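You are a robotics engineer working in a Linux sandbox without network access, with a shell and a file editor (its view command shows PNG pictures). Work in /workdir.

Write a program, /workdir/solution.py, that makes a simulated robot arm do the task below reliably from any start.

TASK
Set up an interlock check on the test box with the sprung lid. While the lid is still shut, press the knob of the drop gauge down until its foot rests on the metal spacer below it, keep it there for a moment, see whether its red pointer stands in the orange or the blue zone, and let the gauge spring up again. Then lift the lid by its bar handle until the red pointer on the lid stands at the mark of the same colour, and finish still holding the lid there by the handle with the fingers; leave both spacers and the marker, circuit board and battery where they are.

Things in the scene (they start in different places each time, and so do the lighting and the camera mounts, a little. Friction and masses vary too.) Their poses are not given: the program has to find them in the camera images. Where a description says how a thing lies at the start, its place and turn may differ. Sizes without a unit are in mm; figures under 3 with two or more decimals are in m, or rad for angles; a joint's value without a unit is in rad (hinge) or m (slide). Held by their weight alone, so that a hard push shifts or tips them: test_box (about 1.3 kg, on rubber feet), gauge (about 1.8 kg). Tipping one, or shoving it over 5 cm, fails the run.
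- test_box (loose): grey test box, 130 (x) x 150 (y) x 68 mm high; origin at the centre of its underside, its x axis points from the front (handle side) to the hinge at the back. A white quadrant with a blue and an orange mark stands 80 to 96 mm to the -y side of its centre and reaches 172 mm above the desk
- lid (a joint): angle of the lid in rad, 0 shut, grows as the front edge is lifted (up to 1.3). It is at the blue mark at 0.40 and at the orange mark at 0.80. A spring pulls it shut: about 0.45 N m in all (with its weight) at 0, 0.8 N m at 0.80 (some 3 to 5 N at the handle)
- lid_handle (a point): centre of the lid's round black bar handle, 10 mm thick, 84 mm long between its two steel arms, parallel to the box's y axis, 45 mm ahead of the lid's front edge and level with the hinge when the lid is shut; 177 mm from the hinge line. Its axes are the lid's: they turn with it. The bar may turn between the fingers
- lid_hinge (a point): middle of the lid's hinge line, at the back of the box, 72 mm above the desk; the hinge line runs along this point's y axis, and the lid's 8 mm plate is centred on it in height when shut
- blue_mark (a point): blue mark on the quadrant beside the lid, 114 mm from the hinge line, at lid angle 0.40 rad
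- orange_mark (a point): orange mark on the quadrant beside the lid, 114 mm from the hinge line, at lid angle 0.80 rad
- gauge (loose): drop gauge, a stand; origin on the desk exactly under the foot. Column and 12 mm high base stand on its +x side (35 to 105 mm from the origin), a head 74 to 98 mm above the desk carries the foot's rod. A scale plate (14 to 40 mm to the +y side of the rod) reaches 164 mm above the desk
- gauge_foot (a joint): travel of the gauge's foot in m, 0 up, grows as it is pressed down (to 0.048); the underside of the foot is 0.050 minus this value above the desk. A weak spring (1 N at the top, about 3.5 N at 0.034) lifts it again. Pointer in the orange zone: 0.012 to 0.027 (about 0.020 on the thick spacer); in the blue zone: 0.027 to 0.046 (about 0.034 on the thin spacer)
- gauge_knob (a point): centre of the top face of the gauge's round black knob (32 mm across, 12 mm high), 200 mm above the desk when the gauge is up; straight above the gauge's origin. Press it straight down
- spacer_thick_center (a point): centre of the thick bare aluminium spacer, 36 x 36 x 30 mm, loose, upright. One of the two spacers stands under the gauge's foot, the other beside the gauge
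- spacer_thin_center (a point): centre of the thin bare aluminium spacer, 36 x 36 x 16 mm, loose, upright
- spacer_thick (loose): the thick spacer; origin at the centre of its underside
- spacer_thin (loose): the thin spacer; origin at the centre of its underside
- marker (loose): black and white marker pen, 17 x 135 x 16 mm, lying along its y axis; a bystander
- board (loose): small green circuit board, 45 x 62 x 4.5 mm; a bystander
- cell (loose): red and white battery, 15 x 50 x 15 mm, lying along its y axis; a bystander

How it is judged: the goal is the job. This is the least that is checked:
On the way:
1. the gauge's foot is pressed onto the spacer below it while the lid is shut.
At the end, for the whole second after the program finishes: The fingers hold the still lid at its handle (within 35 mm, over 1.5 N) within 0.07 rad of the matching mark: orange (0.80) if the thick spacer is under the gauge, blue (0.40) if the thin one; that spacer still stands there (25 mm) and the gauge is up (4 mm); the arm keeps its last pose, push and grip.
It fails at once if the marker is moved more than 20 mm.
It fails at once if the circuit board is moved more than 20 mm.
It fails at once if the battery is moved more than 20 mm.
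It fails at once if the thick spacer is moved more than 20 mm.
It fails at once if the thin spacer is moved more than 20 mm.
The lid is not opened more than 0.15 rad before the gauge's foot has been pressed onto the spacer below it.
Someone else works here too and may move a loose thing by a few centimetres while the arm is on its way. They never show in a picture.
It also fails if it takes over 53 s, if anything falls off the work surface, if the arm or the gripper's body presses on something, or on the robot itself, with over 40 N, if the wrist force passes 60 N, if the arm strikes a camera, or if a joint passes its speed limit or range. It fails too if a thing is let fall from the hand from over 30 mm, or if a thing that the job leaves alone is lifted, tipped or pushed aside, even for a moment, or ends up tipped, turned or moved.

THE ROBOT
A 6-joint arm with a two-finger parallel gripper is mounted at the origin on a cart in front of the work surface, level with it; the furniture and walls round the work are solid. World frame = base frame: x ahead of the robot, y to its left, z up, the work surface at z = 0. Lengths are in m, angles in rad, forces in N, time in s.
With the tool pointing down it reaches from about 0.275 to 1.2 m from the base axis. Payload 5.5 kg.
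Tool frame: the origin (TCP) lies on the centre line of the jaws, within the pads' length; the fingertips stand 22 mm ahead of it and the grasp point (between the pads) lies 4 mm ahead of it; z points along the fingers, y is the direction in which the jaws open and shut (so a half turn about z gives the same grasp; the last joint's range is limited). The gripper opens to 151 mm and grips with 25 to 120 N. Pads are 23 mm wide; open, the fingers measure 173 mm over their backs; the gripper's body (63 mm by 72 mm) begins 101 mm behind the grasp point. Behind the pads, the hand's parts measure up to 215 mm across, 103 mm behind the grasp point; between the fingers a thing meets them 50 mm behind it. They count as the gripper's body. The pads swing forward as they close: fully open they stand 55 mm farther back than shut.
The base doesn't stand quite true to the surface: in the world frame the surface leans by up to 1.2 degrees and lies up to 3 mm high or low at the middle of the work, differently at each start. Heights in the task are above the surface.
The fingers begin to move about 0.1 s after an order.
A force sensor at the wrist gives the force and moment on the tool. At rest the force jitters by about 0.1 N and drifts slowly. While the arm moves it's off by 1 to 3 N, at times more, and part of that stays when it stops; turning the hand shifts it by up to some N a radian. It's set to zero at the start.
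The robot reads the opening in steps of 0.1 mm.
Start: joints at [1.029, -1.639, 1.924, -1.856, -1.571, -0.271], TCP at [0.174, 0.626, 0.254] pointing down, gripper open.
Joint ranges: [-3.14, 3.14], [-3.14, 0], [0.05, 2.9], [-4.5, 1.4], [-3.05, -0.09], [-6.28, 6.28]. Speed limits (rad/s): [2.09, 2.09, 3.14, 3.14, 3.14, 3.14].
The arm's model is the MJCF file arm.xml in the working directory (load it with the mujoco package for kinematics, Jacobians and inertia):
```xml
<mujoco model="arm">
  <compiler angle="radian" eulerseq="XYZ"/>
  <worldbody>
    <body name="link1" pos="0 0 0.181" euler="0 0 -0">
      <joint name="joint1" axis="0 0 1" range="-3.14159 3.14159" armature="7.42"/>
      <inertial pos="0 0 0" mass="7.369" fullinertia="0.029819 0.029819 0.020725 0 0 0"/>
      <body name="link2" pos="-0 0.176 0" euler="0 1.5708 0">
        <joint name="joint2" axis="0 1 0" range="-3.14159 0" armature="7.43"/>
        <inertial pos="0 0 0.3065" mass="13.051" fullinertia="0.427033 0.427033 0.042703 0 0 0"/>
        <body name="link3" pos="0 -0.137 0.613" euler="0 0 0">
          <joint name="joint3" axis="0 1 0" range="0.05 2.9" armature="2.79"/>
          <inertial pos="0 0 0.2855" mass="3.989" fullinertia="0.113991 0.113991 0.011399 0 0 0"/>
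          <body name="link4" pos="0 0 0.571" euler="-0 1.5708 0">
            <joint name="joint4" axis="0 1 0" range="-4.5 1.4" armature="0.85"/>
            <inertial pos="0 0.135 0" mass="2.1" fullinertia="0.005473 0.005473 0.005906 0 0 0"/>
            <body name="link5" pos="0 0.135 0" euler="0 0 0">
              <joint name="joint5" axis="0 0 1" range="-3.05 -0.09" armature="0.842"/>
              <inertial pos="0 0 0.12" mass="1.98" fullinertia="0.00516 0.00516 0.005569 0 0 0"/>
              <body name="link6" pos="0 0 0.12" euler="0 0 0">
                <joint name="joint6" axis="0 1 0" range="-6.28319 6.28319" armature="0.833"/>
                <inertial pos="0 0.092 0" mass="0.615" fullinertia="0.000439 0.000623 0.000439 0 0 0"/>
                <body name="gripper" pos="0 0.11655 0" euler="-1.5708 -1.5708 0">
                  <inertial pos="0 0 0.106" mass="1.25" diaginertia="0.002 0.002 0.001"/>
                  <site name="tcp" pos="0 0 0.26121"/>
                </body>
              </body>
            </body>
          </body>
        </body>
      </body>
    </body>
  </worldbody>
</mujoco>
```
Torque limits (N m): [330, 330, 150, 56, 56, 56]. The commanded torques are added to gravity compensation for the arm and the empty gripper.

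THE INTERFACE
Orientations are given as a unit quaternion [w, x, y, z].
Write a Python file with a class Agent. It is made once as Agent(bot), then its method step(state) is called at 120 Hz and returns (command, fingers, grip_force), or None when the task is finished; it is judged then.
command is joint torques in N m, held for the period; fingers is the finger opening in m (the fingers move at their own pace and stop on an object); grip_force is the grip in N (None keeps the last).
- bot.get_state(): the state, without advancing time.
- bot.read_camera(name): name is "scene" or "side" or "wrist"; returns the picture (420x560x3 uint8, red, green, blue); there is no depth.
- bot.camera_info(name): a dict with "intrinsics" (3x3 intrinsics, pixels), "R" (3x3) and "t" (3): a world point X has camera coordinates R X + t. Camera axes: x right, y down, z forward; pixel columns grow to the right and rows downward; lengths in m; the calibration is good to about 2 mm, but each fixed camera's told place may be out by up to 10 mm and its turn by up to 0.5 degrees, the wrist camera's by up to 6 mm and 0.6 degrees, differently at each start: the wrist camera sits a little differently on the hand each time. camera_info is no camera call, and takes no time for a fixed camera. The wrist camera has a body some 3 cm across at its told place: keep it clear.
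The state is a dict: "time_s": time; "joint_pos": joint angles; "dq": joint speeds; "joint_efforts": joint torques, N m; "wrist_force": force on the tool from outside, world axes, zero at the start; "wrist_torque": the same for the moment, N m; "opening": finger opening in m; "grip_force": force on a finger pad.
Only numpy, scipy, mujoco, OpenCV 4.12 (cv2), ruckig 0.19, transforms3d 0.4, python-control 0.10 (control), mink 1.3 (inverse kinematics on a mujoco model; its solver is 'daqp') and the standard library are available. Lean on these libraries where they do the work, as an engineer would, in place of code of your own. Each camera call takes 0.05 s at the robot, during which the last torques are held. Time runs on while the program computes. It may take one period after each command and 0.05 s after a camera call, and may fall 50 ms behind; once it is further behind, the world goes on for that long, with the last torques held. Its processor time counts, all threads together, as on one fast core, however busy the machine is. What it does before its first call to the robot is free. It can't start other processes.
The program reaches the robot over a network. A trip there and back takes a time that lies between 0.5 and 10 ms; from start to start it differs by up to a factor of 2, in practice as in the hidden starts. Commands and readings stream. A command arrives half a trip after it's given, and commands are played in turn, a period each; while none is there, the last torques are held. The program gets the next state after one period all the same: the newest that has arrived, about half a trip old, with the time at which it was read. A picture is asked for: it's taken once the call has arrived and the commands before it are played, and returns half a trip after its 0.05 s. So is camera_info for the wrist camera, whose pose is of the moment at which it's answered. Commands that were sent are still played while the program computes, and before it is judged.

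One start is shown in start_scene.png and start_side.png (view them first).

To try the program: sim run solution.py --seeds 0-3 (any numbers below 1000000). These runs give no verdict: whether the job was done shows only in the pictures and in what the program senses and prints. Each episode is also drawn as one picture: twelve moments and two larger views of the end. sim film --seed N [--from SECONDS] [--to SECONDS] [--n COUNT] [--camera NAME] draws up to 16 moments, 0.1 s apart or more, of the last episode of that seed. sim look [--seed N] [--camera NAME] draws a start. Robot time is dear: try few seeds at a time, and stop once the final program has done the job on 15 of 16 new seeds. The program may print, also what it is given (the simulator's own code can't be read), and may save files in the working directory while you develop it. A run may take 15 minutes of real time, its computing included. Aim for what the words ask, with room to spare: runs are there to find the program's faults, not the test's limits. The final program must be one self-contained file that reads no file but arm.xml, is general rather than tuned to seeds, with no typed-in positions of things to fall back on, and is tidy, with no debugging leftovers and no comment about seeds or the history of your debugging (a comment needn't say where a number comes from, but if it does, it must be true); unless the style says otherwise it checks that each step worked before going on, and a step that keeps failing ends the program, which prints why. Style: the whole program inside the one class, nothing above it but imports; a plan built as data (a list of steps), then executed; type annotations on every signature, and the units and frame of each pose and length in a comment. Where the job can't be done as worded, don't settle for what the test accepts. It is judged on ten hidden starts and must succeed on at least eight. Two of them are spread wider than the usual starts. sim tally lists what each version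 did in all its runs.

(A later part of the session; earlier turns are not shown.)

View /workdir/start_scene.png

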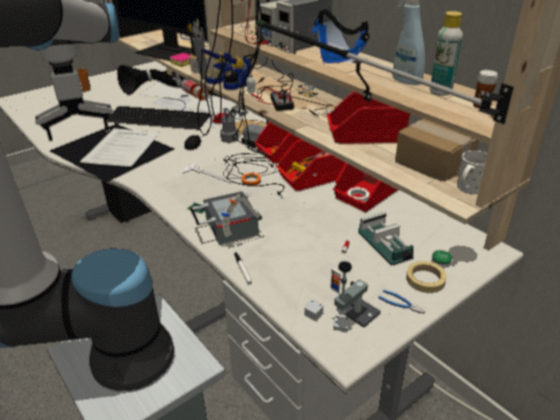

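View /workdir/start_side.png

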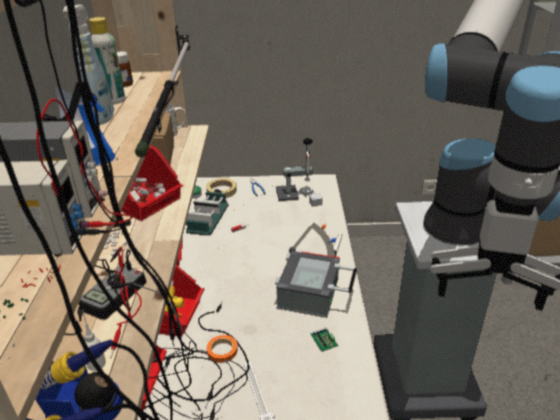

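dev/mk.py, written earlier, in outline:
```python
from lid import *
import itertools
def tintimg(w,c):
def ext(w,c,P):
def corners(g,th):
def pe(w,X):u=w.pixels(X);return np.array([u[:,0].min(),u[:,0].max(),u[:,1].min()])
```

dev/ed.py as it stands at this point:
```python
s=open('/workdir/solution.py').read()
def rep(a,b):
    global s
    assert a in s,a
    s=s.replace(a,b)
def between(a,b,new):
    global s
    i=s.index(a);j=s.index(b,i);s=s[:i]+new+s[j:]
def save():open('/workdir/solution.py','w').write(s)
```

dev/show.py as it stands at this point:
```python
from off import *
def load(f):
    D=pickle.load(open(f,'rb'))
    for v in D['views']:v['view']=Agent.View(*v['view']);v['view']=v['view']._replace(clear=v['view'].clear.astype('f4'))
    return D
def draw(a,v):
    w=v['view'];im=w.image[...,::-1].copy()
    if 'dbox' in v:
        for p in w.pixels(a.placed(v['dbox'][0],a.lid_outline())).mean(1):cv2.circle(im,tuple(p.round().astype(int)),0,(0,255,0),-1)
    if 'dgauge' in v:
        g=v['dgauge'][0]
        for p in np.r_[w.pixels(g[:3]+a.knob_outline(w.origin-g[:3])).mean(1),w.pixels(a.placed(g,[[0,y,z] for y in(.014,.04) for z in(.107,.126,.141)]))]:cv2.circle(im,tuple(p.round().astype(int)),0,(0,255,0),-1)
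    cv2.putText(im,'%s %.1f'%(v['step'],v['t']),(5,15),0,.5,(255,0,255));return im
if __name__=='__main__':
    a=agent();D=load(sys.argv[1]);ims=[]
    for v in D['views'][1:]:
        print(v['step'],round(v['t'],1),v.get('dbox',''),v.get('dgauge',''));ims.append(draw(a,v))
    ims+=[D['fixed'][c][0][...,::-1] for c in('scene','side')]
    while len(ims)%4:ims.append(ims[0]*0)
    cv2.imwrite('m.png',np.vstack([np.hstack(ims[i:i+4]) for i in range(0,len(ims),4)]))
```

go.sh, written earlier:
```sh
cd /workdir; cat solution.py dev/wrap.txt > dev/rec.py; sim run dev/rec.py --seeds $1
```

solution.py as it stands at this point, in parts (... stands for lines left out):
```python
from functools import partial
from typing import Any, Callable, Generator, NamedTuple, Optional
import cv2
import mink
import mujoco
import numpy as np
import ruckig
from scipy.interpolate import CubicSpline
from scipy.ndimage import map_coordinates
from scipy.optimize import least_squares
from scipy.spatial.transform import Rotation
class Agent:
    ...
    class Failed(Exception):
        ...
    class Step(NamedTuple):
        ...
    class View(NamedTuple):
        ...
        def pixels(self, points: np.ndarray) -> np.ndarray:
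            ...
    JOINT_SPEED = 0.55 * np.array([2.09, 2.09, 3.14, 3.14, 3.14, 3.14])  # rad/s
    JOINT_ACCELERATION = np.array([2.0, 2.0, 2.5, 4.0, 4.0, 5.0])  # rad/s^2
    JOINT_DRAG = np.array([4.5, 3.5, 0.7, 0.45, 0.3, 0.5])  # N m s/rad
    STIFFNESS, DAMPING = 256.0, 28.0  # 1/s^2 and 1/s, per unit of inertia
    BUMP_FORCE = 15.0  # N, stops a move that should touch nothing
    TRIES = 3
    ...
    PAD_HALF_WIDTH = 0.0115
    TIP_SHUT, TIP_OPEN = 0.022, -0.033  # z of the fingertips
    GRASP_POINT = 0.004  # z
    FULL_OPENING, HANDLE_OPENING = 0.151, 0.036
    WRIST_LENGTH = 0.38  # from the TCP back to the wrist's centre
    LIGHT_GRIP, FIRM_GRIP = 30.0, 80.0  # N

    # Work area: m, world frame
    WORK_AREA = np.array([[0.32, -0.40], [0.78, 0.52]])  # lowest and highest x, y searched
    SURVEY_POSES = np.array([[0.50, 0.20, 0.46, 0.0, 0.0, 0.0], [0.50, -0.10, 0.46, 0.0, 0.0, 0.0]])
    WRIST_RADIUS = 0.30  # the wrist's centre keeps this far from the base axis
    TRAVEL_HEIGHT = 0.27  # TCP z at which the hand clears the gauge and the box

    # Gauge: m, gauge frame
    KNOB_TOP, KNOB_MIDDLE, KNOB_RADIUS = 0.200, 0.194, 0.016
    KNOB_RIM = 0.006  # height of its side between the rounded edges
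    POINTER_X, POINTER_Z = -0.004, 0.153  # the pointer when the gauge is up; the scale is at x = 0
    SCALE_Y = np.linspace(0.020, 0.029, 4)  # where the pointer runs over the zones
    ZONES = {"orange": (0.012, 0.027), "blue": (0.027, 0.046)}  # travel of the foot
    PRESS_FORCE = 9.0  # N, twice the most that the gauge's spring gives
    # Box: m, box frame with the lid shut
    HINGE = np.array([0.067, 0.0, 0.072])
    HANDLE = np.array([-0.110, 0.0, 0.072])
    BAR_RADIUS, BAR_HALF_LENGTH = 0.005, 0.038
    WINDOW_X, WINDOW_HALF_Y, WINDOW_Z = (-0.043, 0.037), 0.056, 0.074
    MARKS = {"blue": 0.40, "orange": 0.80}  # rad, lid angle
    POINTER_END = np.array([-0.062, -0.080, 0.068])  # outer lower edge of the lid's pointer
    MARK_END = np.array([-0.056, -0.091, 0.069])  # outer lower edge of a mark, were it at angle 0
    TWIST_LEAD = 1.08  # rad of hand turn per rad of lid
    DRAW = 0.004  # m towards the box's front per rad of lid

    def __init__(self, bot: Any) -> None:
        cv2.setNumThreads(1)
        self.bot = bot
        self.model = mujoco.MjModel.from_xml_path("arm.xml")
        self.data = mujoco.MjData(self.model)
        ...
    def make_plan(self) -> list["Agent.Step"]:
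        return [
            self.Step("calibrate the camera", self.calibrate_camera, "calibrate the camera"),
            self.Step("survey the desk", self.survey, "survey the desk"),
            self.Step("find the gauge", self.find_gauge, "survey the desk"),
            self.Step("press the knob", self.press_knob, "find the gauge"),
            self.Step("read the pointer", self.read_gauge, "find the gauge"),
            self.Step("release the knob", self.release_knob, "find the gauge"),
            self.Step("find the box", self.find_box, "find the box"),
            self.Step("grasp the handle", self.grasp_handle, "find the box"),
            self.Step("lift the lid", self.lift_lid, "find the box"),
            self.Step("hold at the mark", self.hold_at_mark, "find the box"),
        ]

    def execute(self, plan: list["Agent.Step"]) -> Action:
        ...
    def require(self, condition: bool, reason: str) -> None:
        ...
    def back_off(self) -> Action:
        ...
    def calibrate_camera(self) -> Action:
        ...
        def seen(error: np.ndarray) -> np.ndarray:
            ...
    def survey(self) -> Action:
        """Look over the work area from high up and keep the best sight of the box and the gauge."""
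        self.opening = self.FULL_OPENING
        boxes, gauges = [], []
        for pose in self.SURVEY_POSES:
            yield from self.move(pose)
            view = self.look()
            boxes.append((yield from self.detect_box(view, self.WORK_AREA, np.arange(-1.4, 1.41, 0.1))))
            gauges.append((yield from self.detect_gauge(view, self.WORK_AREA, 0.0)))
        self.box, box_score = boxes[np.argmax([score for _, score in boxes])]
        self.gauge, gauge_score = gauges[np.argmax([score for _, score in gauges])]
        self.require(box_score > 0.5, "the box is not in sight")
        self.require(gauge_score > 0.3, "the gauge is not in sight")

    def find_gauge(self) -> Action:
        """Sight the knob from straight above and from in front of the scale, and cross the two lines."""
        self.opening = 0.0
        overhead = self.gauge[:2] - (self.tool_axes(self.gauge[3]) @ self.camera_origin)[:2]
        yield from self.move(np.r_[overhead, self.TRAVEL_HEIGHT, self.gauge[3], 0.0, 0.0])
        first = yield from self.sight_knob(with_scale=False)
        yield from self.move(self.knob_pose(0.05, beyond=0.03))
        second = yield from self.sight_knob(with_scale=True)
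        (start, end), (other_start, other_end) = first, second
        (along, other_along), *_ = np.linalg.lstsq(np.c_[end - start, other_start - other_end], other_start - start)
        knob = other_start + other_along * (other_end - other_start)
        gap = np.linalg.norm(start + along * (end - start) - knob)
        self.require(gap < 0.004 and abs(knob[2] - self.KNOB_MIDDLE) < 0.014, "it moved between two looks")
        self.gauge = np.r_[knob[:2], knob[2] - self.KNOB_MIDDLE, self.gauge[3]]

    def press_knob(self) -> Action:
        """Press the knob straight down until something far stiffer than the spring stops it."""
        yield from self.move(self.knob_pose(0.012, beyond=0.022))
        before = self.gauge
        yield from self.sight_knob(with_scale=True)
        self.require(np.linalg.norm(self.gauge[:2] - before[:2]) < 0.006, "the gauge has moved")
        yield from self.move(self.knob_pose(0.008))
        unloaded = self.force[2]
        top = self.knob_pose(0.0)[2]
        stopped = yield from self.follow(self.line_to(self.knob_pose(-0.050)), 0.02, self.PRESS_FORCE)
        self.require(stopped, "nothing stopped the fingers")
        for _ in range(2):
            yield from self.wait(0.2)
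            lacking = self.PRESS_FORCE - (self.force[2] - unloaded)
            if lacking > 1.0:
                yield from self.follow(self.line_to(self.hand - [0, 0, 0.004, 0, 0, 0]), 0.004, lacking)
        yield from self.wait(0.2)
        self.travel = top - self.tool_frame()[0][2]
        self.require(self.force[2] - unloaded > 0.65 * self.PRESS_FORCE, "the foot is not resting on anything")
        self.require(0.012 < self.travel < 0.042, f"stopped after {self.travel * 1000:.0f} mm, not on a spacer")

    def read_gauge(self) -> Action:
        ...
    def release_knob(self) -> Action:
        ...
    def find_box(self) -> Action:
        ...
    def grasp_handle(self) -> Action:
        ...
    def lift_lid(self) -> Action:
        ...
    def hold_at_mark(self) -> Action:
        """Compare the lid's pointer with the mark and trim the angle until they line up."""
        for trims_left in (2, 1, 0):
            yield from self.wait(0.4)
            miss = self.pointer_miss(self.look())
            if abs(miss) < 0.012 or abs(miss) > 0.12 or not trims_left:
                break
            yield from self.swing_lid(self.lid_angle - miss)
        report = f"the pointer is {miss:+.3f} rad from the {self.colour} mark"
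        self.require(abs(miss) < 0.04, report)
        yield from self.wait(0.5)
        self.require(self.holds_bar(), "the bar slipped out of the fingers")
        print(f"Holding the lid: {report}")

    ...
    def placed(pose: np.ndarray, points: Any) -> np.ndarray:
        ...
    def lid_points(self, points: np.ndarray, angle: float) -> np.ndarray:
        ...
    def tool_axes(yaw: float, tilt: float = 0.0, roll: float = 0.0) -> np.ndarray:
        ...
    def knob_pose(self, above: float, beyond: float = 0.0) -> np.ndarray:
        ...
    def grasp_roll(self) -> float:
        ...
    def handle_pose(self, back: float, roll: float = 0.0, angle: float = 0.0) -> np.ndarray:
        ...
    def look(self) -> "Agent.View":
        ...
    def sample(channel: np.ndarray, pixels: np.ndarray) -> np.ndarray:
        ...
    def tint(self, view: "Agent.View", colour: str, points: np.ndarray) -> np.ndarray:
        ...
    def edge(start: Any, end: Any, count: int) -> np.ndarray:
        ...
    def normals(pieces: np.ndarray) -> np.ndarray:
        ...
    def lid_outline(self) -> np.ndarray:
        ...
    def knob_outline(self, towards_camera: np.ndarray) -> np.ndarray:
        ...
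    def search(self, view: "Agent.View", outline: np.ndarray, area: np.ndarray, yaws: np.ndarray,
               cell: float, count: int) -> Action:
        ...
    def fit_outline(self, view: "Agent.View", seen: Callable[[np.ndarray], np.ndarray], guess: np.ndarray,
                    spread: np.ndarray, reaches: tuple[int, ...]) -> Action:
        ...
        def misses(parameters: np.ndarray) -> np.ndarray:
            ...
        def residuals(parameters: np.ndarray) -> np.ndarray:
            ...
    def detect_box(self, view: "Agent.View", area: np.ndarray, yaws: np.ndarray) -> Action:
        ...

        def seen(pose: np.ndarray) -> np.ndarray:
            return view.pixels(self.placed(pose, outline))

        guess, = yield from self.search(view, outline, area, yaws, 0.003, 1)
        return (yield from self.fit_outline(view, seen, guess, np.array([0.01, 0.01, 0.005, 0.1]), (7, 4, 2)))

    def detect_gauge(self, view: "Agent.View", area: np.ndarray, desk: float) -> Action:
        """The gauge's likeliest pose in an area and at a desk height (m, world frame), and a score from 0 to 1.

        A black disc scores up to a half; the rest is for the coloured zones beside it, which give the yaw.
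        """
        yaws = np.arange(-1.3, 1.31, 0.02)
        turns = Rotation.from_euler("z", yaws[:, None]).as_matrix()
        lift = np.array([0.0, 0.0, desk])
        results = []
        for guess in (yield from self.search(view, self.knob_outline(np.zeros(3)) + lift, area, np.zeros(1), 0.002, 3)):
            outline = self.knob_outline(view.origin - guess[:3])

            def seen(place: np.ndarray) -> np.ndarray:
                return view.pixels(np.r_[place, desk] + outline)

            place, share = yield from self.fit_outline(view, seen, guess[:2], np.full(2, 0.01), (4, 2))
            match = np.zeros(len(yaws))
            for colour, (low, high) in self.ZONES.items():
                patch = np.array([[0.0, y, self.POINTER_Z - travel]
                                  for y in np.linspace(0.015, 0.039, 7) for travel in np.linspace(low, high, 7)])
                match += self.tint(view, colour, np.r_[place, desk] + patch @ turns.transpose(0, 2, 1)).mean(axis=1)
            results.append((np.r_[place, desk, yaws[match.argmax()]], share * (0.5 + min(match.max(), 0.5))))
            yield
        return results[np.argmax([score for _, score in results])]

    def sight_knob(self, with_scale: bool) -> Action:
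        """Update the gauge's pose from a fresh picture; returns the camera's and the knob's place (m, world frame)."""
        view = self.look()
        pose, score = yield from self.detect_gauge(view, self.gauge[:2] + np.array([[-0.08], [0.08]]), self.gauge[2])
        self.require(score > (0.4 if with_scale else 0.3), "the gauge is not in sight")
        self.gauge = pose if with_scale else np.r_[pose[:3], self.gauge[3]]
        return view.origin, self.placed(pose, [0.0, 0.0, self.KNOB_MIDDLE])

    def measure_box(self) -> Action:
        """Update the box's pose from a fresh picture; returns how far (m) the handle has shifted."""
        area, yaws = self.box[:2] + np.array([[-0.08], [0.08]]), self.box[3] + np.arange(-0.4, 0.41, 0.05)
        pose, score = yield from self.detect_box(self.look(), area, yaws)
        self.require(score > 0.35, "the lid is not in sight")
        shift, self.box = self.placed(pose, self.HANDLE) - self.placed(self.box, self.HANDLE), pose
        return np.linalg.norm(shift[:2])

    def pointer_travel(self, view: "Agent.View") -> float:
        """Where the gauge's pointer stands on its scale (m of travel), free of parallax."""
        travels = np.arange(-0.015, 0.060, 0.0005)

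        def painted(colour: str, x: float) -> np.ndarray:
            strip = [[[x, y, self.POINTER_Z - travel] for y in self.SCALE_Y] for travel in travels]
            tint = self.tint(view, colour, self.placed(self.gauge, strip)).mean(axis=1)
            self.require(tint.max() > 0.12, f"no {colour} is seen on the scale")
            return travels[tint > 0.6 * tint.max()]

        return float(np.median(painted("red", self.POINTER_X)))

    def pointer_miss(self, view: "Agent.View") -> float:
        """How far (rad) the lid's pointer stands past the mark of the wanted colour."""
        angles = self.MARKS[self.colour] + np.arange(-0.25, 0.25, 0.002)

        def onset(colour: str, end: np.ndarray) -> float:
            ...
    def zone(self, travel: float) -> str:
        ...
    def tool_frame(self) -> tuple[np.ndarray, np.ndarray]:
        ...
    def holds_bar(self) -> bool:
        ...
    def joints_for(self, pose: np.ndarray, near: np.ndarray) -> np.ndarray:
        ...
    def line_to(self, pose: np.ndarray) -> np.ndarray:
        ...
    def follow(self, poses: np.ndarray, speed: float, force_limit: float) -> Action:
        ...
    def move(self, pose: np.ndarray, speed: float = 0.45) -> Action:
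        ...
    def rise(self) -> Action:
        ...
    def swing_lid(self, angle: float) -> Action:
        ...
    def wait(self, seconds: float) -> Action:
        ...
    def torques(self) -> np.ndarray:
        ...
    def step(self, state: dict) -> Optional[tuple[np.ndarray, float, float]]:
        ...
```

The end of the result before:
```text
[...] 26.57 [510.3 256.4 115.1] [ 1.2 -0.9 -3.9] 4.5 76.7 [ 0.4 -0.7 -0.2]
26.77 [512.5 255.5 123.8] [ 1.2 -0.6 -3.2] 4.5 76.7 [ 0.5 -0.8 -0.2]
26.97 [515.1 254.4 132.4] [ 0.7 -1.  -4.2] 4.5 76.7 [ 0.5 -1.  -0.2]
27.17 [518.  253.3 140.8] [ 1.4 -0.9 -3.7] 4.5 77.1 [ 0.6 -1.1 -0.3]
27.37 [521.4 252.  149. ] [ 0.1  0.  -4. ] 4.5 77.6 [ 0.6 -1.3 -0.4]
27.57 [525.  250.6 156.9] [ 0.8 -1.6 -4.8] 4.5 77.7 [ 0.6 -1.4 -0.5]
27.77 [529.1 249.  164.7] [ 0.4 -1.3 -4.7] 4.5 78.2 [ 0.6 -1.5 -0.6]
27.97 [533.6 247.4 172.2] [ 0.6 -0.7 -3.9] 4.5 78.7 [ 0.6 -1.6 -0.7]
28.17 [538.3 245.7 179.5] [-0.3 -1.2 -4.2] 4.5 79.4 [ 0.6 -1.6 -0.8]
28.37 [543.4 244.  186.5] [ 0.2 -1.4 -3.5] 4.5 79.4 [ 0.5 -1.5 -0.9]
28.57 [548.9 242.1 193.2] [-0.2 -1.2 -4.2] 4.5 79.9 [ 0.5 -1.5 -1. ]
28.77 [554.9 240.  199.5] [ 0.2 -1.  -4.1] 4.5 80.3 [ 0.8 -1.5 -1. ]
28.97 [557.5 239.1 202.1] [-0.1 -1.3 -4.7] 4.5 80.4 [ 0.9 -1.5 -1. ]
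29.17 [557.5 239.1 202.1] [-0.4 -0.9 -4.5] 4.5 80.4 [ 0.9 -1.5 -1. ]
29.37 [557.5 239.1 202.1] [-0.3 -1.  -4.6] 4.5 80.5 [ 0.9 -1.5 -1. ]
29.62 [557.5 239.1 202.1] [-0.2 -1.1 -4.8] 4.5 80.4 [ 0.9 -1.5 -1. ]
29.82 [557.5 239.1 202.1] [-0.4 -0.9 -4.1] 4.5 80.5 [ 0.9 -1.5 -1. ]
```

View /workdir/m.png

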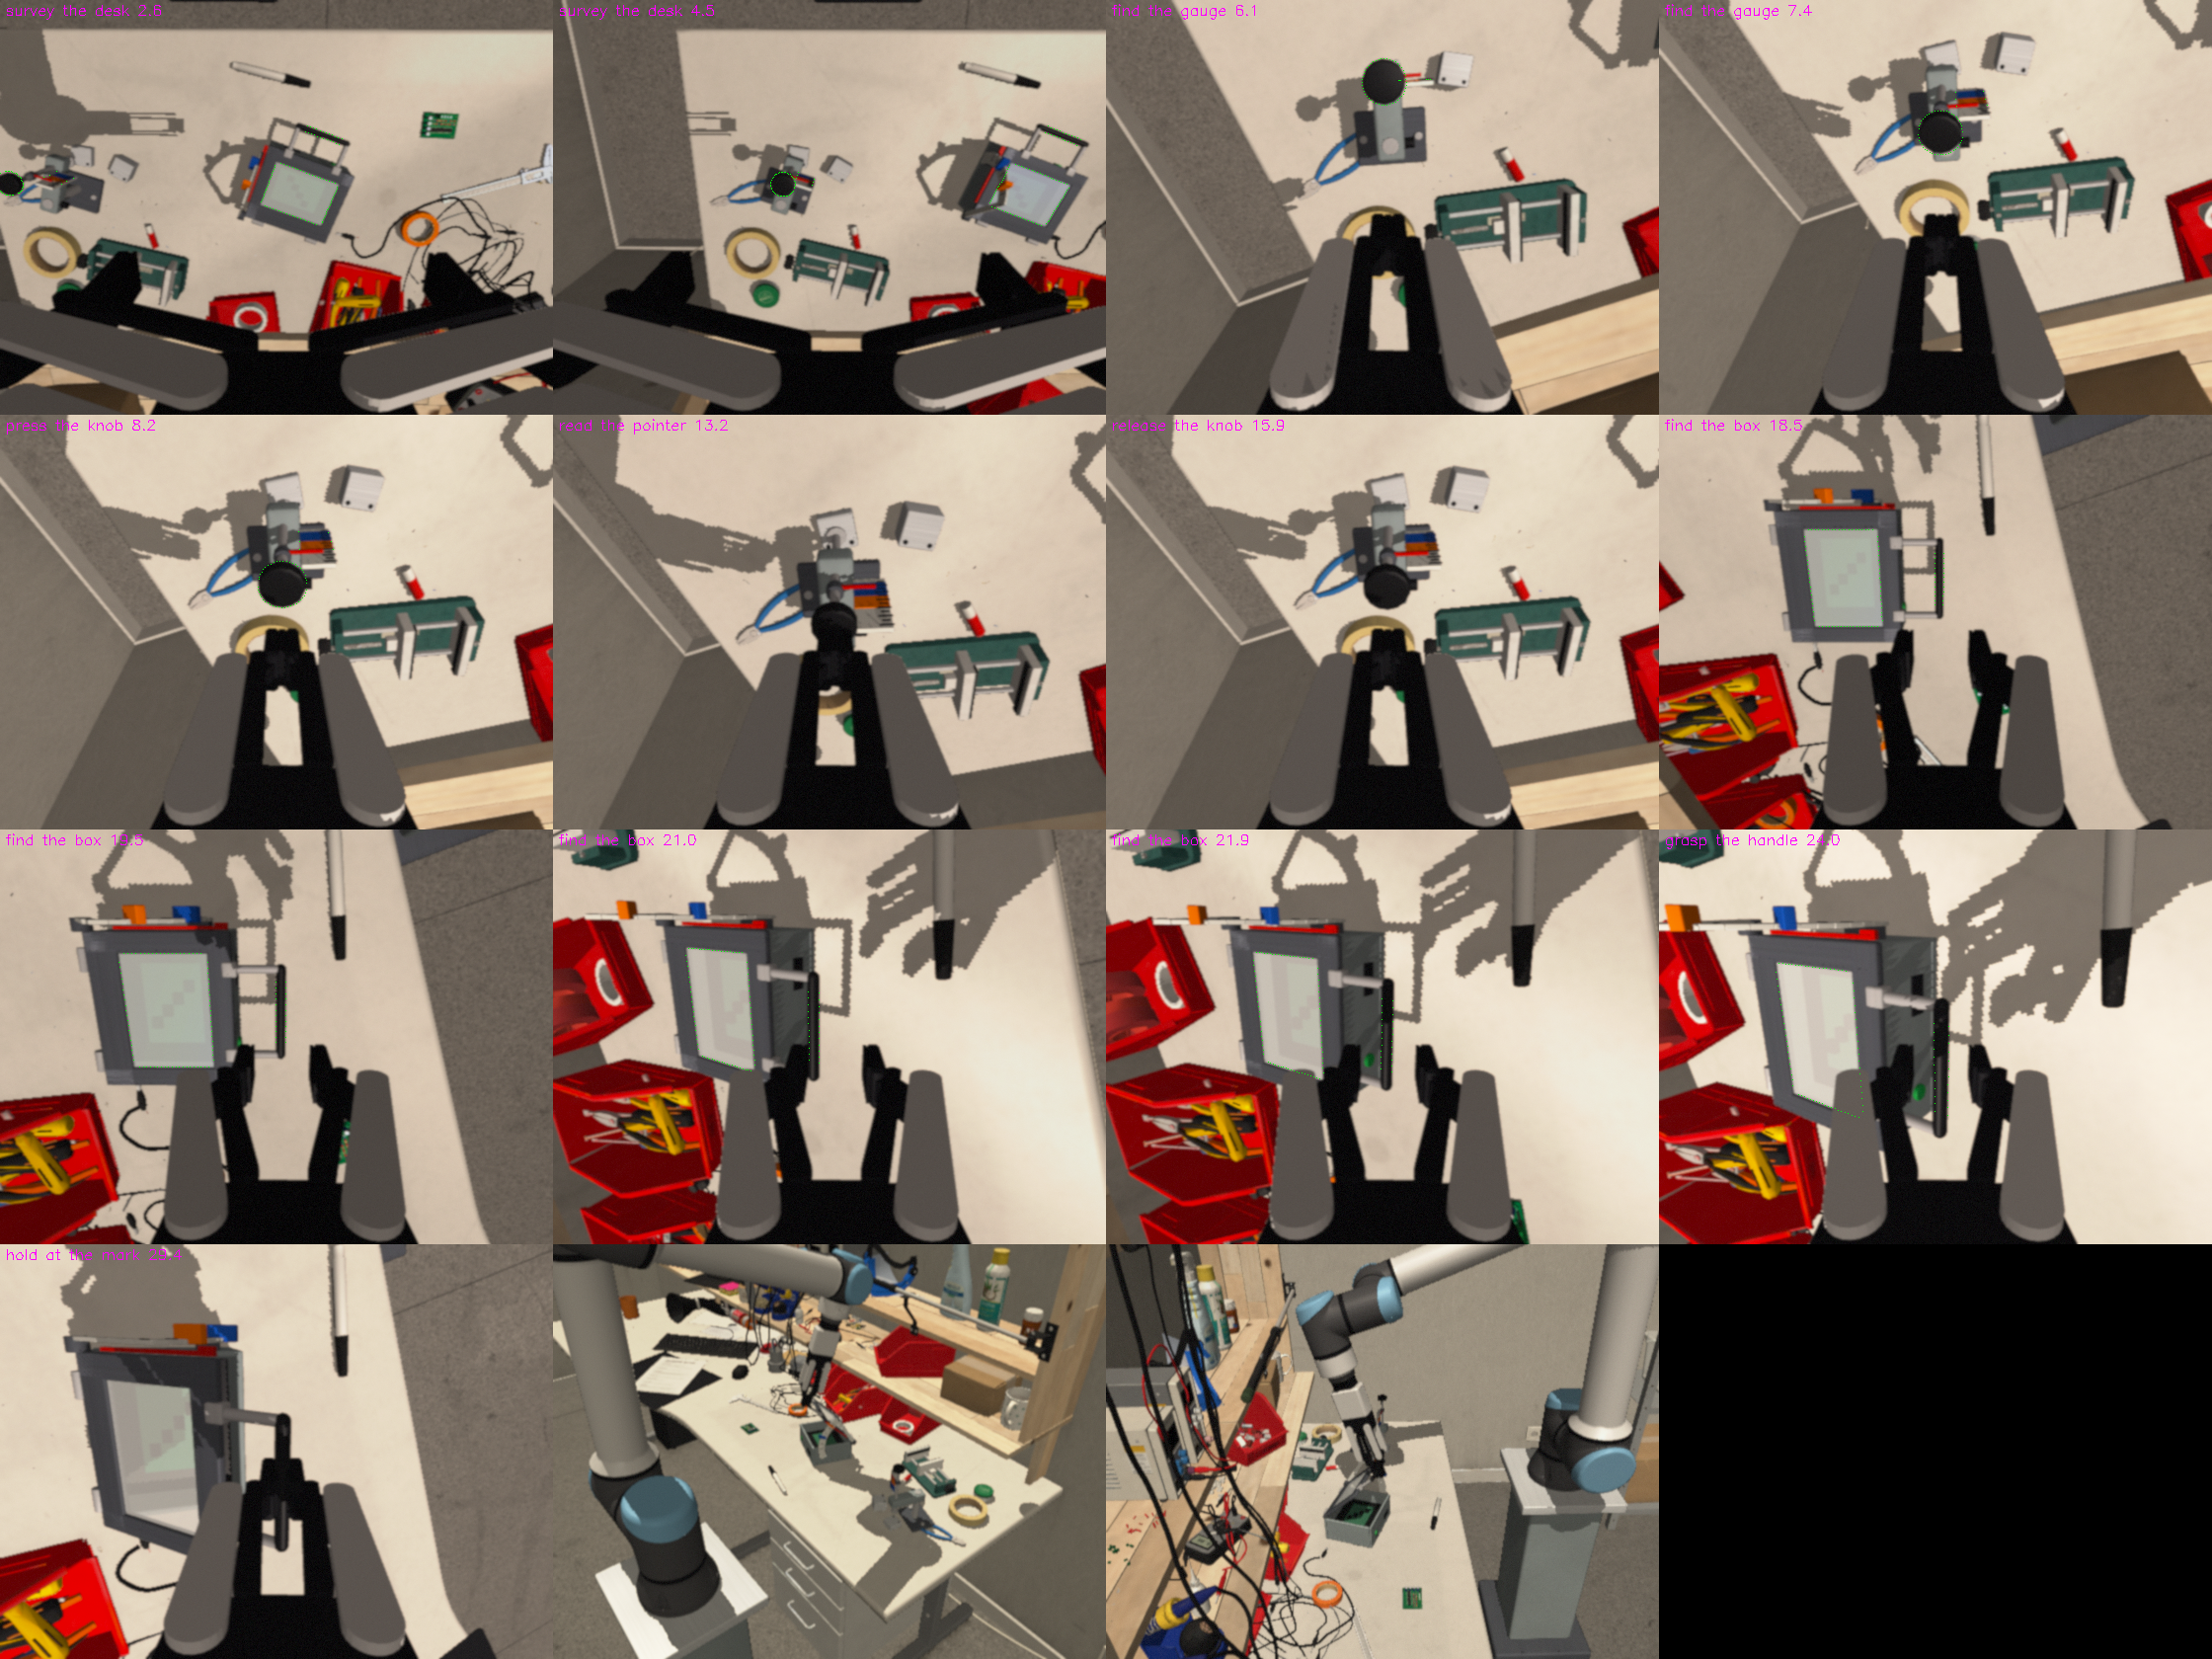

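```bash
cd /workdir; sed -i 's/DRAW = 0.004/DRAW = 0.007/' solution.py; sh dev/go.sh 3-5; python dev/ev.py $(ls data/r_*|tail -3); cat > dev/corner.py <<'E'
from mk import *
def edge(w,box,c,th,end):
    # pixel of the outer end, found along the radius
    ts=np.arange(.014,-.008,-.0002)
    P=np.array([a.placed(box,a.lid_points(end+[-t,0,0]+np.outer(np.linspace(-.003,.003,5),[0,1,0]),th)) for t in ts]);u=w.pixels(P)
    if u[...,0].min()<3:return None
    t=a.tint(w,c,P).max(1);k=np.argmax(t>(t.max()+t.min())/2);return u[k,2,0]
O={'red':[],'mark':[]}
for f in sorted(glob.glob('data/r_*')):
    for v in load(f)['views']:
        if 'dbox' in v and v['step']!='survey the desk':
            w=v['view'];b=v['dbox'][0]
            for c,th,end in(('red',0,a.POINTER_END),('blue',.4,a.MARK_END),('orange',.8,a.MARK_END)):
                u=edge(w,b,c,th,end);cb=a.lid_points(Rot.from_euler('z',-b[3]).apply(w.origin-b[:3]),-th)-end;beta=np.arctan2(-cb[0],cb[2])
                if u is not None and beta<1.0:O['red' if c=='red' else 'mark'].append((w,b,th,u,end[1],beta))
for k,o in O.items():
    r=least_squares(lambda g:np.array([w.pixels(a.placed(b,a.lid_points(np.array([g[0],y,g[1]]),th)))[0]-u for w,b,th,u,y,_ in o]),[-.06,.069],loss='soft_l1',x_scale=.001)
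    print(k,r.x*1e3);print(sorted((round(x[5],2).item(),round(e,1).item()) for x,e in zip(o,r.fun)))
E
python dev/corner.py
```

View /workdir/e.png

```text
seed 3: ran (29.66 s, 0.17 s of it while the program computed)
  peaks (forces smoothed over 0.04 s; joint_speed as a share of its limit): {'wrist_N': 11.81, 'joint_speed': 0.55}; upsets: ['test_box was moved 25 mm at 17.5 s']
  printed:
    Gauge reads blue: pointer seen at 34.3 mm, knob pressed by 33.9 mm
    Holding the lid: the pointer is +0.000 rad from the blue mark
    data/r_21826062.pkl cam [-1.  -1.1  3.3]
seed 4: ran (30.89 s, 0.05 s of it while the program computed)
  peaks (forces smoothed over 0.04 s; joint_speed as a share of its limit): {'wrist_N': 10.44, 'joint_speed': 0.55}
  printed:
    Gauge reads orange: pointer seen at 20.5 mm, knob pressed by 20.5 mm
    Holding the lid: the pointer is -0.002 rad from the orange mark
    data/r_21826758.pkl cam [-1.4 -0.8 -3.9]
seed 5: ran (29.2 s, 0.17 s of it while the program computed)
  peaks (forces smoothed over 0.04 s; joint_speed as a share of its limit): {'wrist_N': 11.09, 'joint_speed': 0.55}
  printed:
    Gauge reads blue: pointer seen at 35.3 mm, knob pressed by 36.3 mm
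    Holding the lid: the pointer is +0.008 rad from the blue mark
    data/r_21826017.pkl cam [-4.7 -3.  -2.1]
seed 3 drawn, picture: /workdir/pics/film_10_3.png
seed 4 drawn, picture: /workdir/pics/film_10_4.png
seed 5 drawn, picture: /workdir/pics/film_10_5.png
3 run
data/r_21826017.pkl blue box [ 0.546  0.295  0.002 -0.064]
  cmd 0.400 window 0.386 pitch -0.002 -> 0.388 | pointer +0.008 shift [-2.4 -0.4  1.6] bar [-0.8  1.8  4.4] F [-3.2  0.7  3.6] M 0.22 op 4.5
  drift last .5s [-0.01 -0.   -0.02]
data/r_21826062.pkl blue box [0.621 0.134 0.001 0.191]
  cmd 0.400 window 0.379 pitch -0.024 -> 0.403 | pointer +0.014 shift [ 1.2  0.3 -0.7] bar [-0.1 -0.8  8.4] F [-3.7  0.3  4. ] M 0.28 op 4.3
  cmd 0.386 window 0.364 pitch -0.026 -> 0.390 | pointer +0.000 shift [ 1.3  0.4 -0.6] bar [-0.1 -0.7  8.5] F [-3.7  0.3  3.8] M 0.25 op 4.3
  drift last .5s [0.01 0.   0.01]
data/r_21826758.pkl orange box [ 0.637  0.145 -0.002 -0.229]
  cmd 0.800 window 0.811 pitch 0.004 -> 0.808 | pointer +0.024 shift [-4.  -0.4  0.4] bar [ 0.  -0.6  0.9] F [-2.2  0.   5.6] M 0.39 op 4.7
  cmd 0.776 window 0.785 pitch 0.001 -> 0.784 | pointer -0.002 shift [-3.7 -0.4 -0. ] bar [-0.  -0.7  1.6] F [-2.3 -0.   5.6] M 0.37 op 4.7
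  drift last .5s [-0.01 -0.01  0.  ]
red [-61.6893  68.5102]
[(0.1, -0.3), (0.11, -0.2), (0.11, 0.2), (0.11, 0.2), (0.11, 0.2), (0.12, -0.5), (0.12, 0.0), (0.13, -0.2), (0.13, 0.0), (0.13, 0.3), (0.13, 0.3), (0.14, -0.9), (0.14, -0.2), (0.15, -0.2), (0.18, 0.3), (0.18, 0.3), (0.2, -0.0), (0.21, 0.3), (0.22, -0.4), (0.24, 0.3), (0.25, -0.1), (0.67, -0.1), (0.67, 0.1), (0.67, 0.3), (0.67, 0.5), (0.68, 0.1), (0.7, -0.2), (0.71, -0.4), (0.71, -0.2), (0.71, 0.6), (0.72, -0.5)]
mark [-56.1982  68.9892]
[(0.55, -1.7), (0.57, -0.9), (0.57, 0.4), (0.57, 0.4), (0.57, 0.4), (0.57, 0.6), (0.58, 1.7), (0.6, -1.4), (0.6, -0.2), (0.6, 0.0), (0.61, -2.3), (0.61, 0.2), (0.61, 0.9), (0.62, 1.6), (0.68, -1.5), (0.68, 0.0), (0.71, 1.5), (0.76, -3.0), (0.76, 0.4), (0.77, -0.9), (0.79, 1.5)]
```

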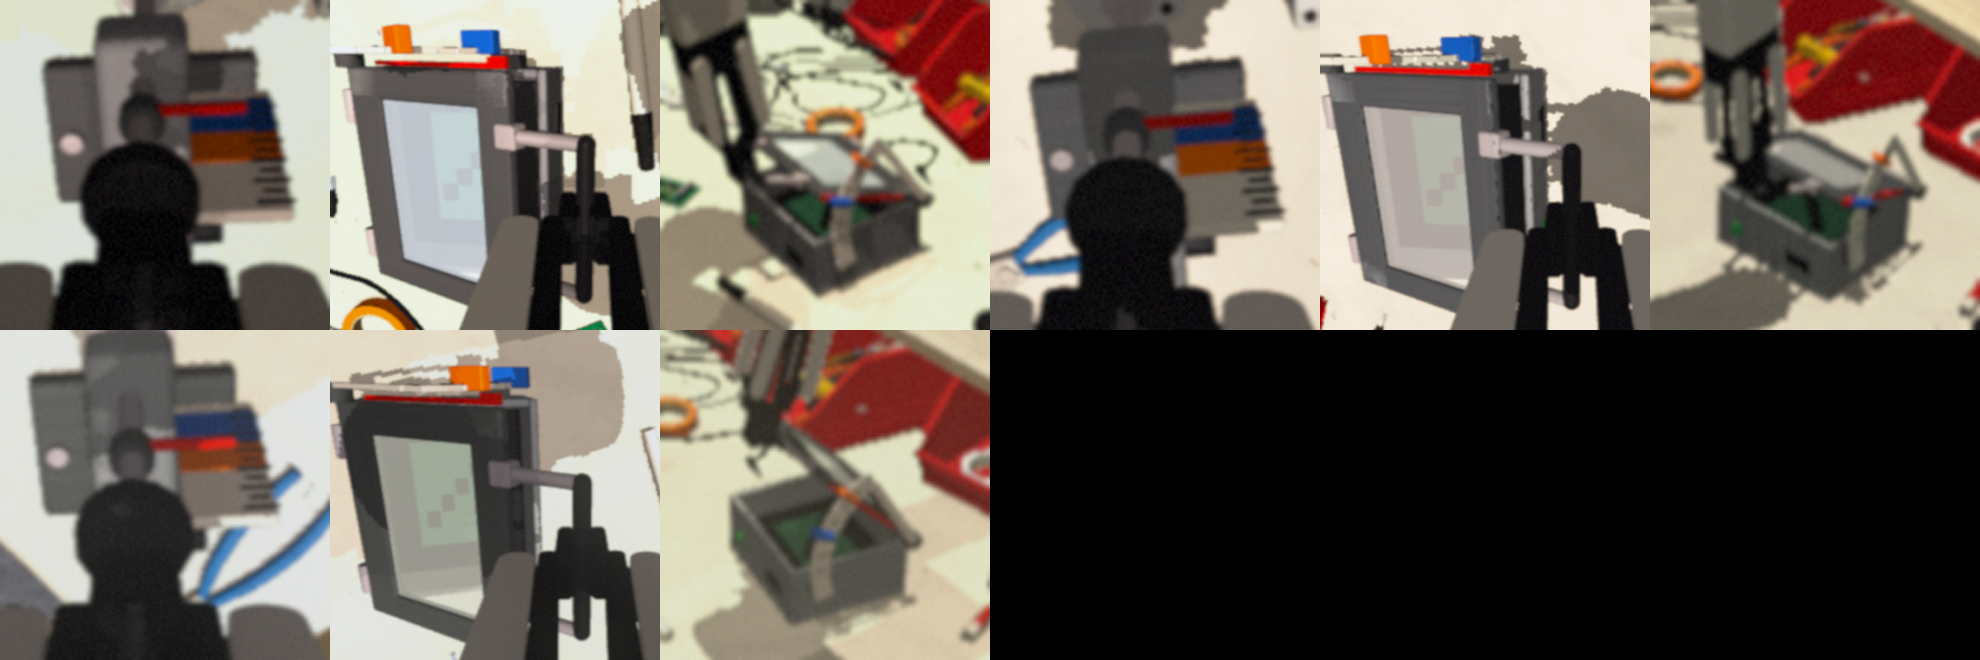

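```bash
cd /workdir; python - <<'E'
import sys;sys.path.insert(0,'dev')
from ed import *
rep("MARK_END = np.array([-0.056,","MARK_END = np.array([-0.057,")
rep("abs(miss) < 0.012 or","abs(miss) < 0.015 or")
between("    def detect_gauge","    def measure_box",'''    def detect_gauge(self, view: "Agent.View", area: np.ndarray, desk: float) -> Action:
        """The gauge's likeliest pose in an area and at a desk height (m, world frame), and a score from 0 to 1.

        A black disc scores up to a half; the rest is for the pointer and the zones beside it, which give the yaw.
        """
        painted = {colour: np.array([[0.0, y, self.POINTER_Z - travel]
                                     for y in np.linspace(0.015, 0.039, 7) for travel in np.linspace(*span, 5)])
                   for colour, span in self.ZONES.items()}  # m, gauge frame
        painted["red"] = np.array([[self.POINTER_X, y, self.POINTER_Z] for y in self.SCALE_Y])
        yaws = np.arange(-1.3, 1.31, 0.02)
        turns = Rotation.from_euler("z", -yaws[:, None]).as_matrix()
        disc = self.knob_outline(np.zeros(3))
        bright = np.percentile(view.grey[::8, ::8], 80)

        results = []
        for guess in (yield from self.search(view, disc + [0.0, 0.0, desk], area, np.zeros(1), 0.002, 5)):
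            outline = self.knob_outline(view.origin - guess[:3])

            def seen(place: np.ndarray) -> np.ndarray:
                return view.pixels(np.r_[place, desk] + outline)

            place, share = yield from self.fit_outline(view, seen, guess[:2], np.full(2, 0.01), (4, 2))
            origin = np.r_[place, desk]
            face = self.sample(view.grey, view.pixels(origin + disc[:, 0] * [0.6, 0.6, 1.0]))
            blackness = np.clip(1.5 * (1.0 - np.percentile(face, 90) / bright), 0.0, 1.0)
            paint = sum(self.tint(view, colour, origin + points @ turns).mean(axis=1)
                        for colour, points in painted.items())
            score = share * blackness * (1.0 + min(paint.max(), 1.0)) / 2
            results.append((np.r_[origin, yaws[paint.argmax()]], score))
            yield
        return results[np.argmax([score for _, score in results])]

    def sight_knob(self) -> Action:
        """Update the gauge's pose from a fresh picture; returns the camera's and the knob's place (m, world frame)."""
        view = self.look()
        pose, score = yield from self.detect_gauge(view, self.gauge[:2] + self.SEARCH_MARGIN, self.gauge[2])
        self.require(score > 0.3, "the gauge is not in sight")
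        self.gauge = pose
        return view.origin, self.placed(pose, [0.0, 0.0, self.KNOB_MIDDLE])

''')
rep("sight_knob(with_scale=False)","sight_knob()");rep("sight_knob(with_scale=True)","sight_knob()")
rep("self.box[:2] + np.array([[-0.08], [0.08]])","self.box[:2] + self.SEARCH_MARGIN")
rep("    SURVEY_POSES","    SEARCH_MARGIN = np.array([[-0.08], [0.08]])  # round the place where a thing was last seen\n    SURVEY_POSES")
rep('''        return float(np.median(painted("red", self.POINTER_X)))''','''        return float(np.median(painted("red", self.POINTER_X)) - painted("orange", 0.0)[0] + self.ZONES["orange"][0])''')
rep('''"""Where the gauge's pointer stands on its scale (m of travel), free of parallax."""''','''"""Where the gauge's pointer stands (m of travel), counted from the top of the orange zone.

        The pointer stands in front of the scale, so each is traced in its own plane.
        """''')
save()
E
cat > dev/kn.py <<'E'
from show import *
a=agent();rng=np.random.default_rng(0)
def deg(w,k):
    if k==0:return w
    im=w.image.astype('f4')
    im=[0,im*.55+rng.normal(0,4,im.shape),im*.75+60,im*[1.25,1.15,.9]][k].clip(0,255).astype('u1')
    return w._replace(image=im,grey=cv2.GaussianBlur(im.mean(2,dtype='f4'),(0,0),.7))
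for f in sorted(glob.glob('data/r_*'))[int(sys.argv[1]):]:
    D=load(f);G=[v for v in D['views'] if v['step']=='read the pointer']
    if not G:continue
    G=G[-1]['gauge'];print(f,G.round(3),D['colour'])
    for k in range(4):
        o=''
        for v in D['views']:
            w=deg(v['view'],k)
            if 'dgauge' in v:
                sv=v['step'].startswith('survey');area=a.WORK_AREA if sv else G[:2]+a.SEARCH_MARGIN
                g,s=run(a.detect_gauge(w,area,0. if sv else G[2]));ok=np.linalg.norm(g[:2]-G[:2])<.015
                o+=' %s%.2f'%('' if ok else 'F',s)+('(%+.2f)'%(g[3]-G[3]) if ok else '')
                if sv and ok:
                    c=w.clear.copy();cv2.circle(c,tuple(w.pixels(G[:3]+[0,0,.194]).astype(int)),22,0,-1);o+='/F%.2f'%run(a.detect_gauge(w._replace(clear=c),area,0.))[1]
            if v['step'] in('read the pointer','release the knob'):
                a.gauge=v['gauge']
                try:o+=' T%.1f'%(a.pointer_travel(w)*1e3)
                except a.Failed as e:o+=' '+str(e)
            if 'dbox' in v:
                sv=v['step'].startswith('survey');b=v['dbox'][0]
                x,s=run(a.detect_box(w,a.WORK_AREA if sv else b[:2]+a.SEARCH_MARGIN,np.arange(-1.4,1.41,.1) if sv else b[3]+np.arange(-.4,.41,.05)));o+=' B%.2f'%s+('!' if np.linalg.norm(x[:2]-b[:2])>.003 else '')
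            if v['step']=='hold at the mark' and v['lid']>.3:
                a.box=D['box'];a.colour=D['colour']
                try:o+=' L%+.3f'%a.pointer_miss(w)
                except a.Failed as e:o+=' '+str(e)
        print('  ',k,o)
E
python dev/kn.py 0
```

```text
data/r_21755128.pkl [ 0.48  -0.102  0.001  0.   ] blue
   0  0.78(+0.02)/F0.20 B0.88 0.72(+0.02)/F0.21 B0.87 0.71(+0.02) 0.92(+0.04) 0.83(+0.02) T34.0 T-0.5 B0.83 B0.82 B0.70 B0.63 L-0.012 L-0.014
   1  0.74(+0.02)/F0.19 B0.88 0.64(+0.04)/F0.21 B0.86 0.68(+0.02) 0.81(+0.04) 0.83(+0.02) T33.8 T-0.3 B0.83 B0.82 B0.68 B0.63 L-0.012 L-0.014
   2  0.55(+0.02)/F0.14 B0.88 0.48(+0.02)/F0.14 B0.87 0.53(+0.02) 0.60(+0.02) 0.60(+0.02) T34.3 T-0.5 B0.83 B0.82 B0.70 B0.63 L-0.008 L-0.006
   3  0.81(+0.02)/F0.22 B0.88 0.78(+0.02)/F0.24 B0.86 0.75(+0.02) 0.92(+0.04) 0.83(+0.02) T34.3 T-0.3 B0.83 B0.82 B0.70 B0.63 L-0.014 L-0.018
data/r_21755424.pkl [ 0.57  -0.143  0.    -0.2  ] orange
   0  F0.22 B1.00 0.62(+0.00)/F0.20 B1.00 0.68(-0.02) 0.66(+0.02) 0.61(+0.00) T21.0 T-0.0 B0.81 B0.81 B0.70 B0.64 L-0.036 L+0.342
   1  F0.21 B1.00 0.56(-0.02)/F0.17 B1.00 0.64(+0.00) 0.61(+0.02) 0.58(+0.02) T20.5 T1.7 B0.81 B0.81 B0.70 B0.64 L-0.034 L+0.346
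   2  0.33(-0.02)/F0.15 B1.00 0.41(-0.02)/F0.13 B1.00 0.41(-0.02) 0.44(+0.02) 0.42(+0.00) T21.3 T-0.0 B0.81 B0.81 B0.70 B0.64 L-0.036 L+0.342
   3  F0.24 B1.00 0.66(+0.00)/F0.22 B1.00 0.72(-0.02) 0.68(+0.02) 0.61(+0.02) T22.0 T10.8 B0.81 B0.81 B0.70 B0.64 L-0.030 L+0.348
data/r_21771528.pkl [ 0.542 -0.169 -0.005 -0.38 ] blue
   0  F0.25 B1.00 0.73(+0.02)/F0.24 B0.90 0.76(+0.02) 0.90(+0.04) 0.90(+0.04) T34.3 T0.2 B0.83 B0.80 B0.77 B0.70 B0.63 L-0.010 L+0.164 no red is seen at the quadrant no red is seen at the quadrant no red is seen at the quadrant
   1  F0.22 B1.00 0.50(+0.02)/F0.21 B0.90 0.75(+0.02) 0.90(+0.06) 0.94(+0.06) T34.5 T0.5 B0.83 B0.80 B0.77 B0.70 B0.63 L-0.010 L+0.162 no red is seen at the quadrant no red is seen at the quadrant no red is seen at the quadrant
   2  F0.15 B1.00 0.38(+0.00)/F0.14 B0.90 0.53(+0.02) 0.66(+0.04) 0.67(+0.04) T34.3 T-0.5 B0.83 B0.80 B0.77 B0.70 B0.63 L+0.000 L+0.164 no red is seen at the quadrant no red is seen at the quadrant no red is seen at the quadrant
   3  F0.26 B1.00 0.74(+0.02)/F0.22 B0.90 0.82(+0.02) 0.90(+0.04) 0.83(+0.04) T35.0 T0.5 B0.83 B0.80 B0.77 B0.70 B0.63 L-0.014 L+0.160 no red is seen at the quadrant no red is seen at the quadrant no red is seen at the quadrant
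data/r_21816803.pkl [ 0.541 -0.168 -0.003 -0.38 ] orange
   0  0.50(+0.00)/F0.21 B0.99 0.75(+0.02)/F0.25 B0.90 0.76(+0.02) 0.88(+0.04) 0.75(+0.02) T34.0 T-0.0 B0.83 B0.83 B0.70 B0.65 B0.57 L-0.012
   1  0.47(+0.00)/F0.24 B0.99 0.47(+0.02)/F0.21 B0.91 0.74(+0.02) 0.75(+0.04) 0.75(+0.04) T34.0 T-0.0 B0.83 B0.83 B0.70 B0.64 B0.57 L-0.008
   2  0.35(+0.00)/F0.16 B0.99 0.39(+0.00)/F0.14 B0.91 0.52(+0.02) 0.61(+0.04) 0.57(+0.02) T33.8 T-0.3 B0.83 B0.83 B0.70 B0.65 B0.57 L-0.012
   3  0.51(+0.00)/F0.24 B0.99 0.73(+0.02)/F0.23 B0.90 0.81(+0.02) 0.88(+0.04) 0.73(+0.02) T34.5 T0.2 B0.82 B0.83 B0.70 B0.65 B0.57 L-0.008
data/r_21826017.pkl [ 0.421 -0.103 -0.002 -0.4  ] blue
   0  0.62(+0.04)/F0.25 B1.00 0.62(+0.02)/F0.26 B0.70 0.75(+0.02) 0.62(+0.06) 0.69(+0.04) T33.8 T-1.0 B0.84 B0.80 B0.65 B0.54 L-0.002
   1  0.57(+0.04)/F0.23 B1.00 0.64(+0.02)/F0.26 B0.69 0.73(+0.04) 0.62(+0.06) 0.75(+0.04) T34.3 T-1.3 B0.84 B0.80 B0.65 B0.54 L-0.002
   2  0.44(+0.04)/F0.17 B1.00 0.43(+0.02)/F0.22 B0.72 0.50(+0.04) 0.39(+0.06) 0.48(+0.04) T34.3 T-2.0 B0.84 B0.80 B0.65 B0.54 L-0.002
   3  0.62(+0.04)/F0.29 B1.00 0.67(+0.02)/F0.28 B0.71 0.80(+0.04) 0.62(+0.06) 0.67(+0.04) T34.8 T-1.0 B0.84 B0.80 B0.65 B0.54 L-0.006
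data/r_21826062.pkl [ 0.498 -0.227 -0.005 -0.2  ] blue
   0  F0.22 B0.88 0.72(+0.02)/F0.24 B0.98 0.73(+0.02) 0.80(+0.04) 0.94(+0.04) T33.3 T0.2 B0.71 B0.73 B0.61 B0.58 L+0.004 L-0.010
   1  F0.22 B0.88 0.71(+0.02)/F0.23 B0.98 0.66(+0.00) 0.60(+0.04) 0.74(+0.04) T33.5 T0.2 B0.71 B0.71 B0.60 B0.58 L+0.002 L-0.010
   2  F0.15 B0.88 0.44(+0.02)/F0.17 B0.98 0.59(+0.02) 0.58(+0.04) 0.65(+0.04) T33.3 T-0.0 B0.71 B0.73 B0.62 B0.58 L+0.004 L-0.008
   3  F0.24 B0.88 0.69(+0.02)/F0.25 B0.98 0.79(+0.02) 0.80(+0.04) 0.90(+0.04) T33.8 T0.2 B0.71 B0.73 B0.61 B0.58 L+0.000 L-0.012
data/r_21826758.pkl [ 0.475 -0.236  0.005 -0.64 ] orange
   0  F0.20 B0.88 0.67(+0.02)/F0.28 B0.80 0.68(+0.02) 0.71(+0.02) 0.80(+0.02) T20.0 T-1.5 B0.83 B0.80 B0.61 B0.62 B0.58 L+0.012 L-0.012
   1  F0.19 B0.88 0.69(+0.04)/F0.25 B0.79 0.65(+0.02) 0.65(+0.04) 0.75(+0.02) T20.0 T-5.0 B0.83 B0.80 B0.59 B0.64 B0.57 L+0.008 L-0.016
   2  F0.13 B0.88 0.48(+0.02)/F0.18 B0.80 0.54(+0.02) 0.52(+0.02) 0.58(+0.02) T20.5 T-2.0 B0.83 B0.80 B0.61 B0.61 B0.58 L+0.010 L-0.016
   3  F0.21 B0.88 0.70(+0.02)/F0.28 B0.80 0.71(+0.02) 0.73(+0.04) 0.80(+0.04) T22.3 T-1.3 B0.83 B0.80 B0.61 B0.62 B0.58 L+0.014 L-0.010
```

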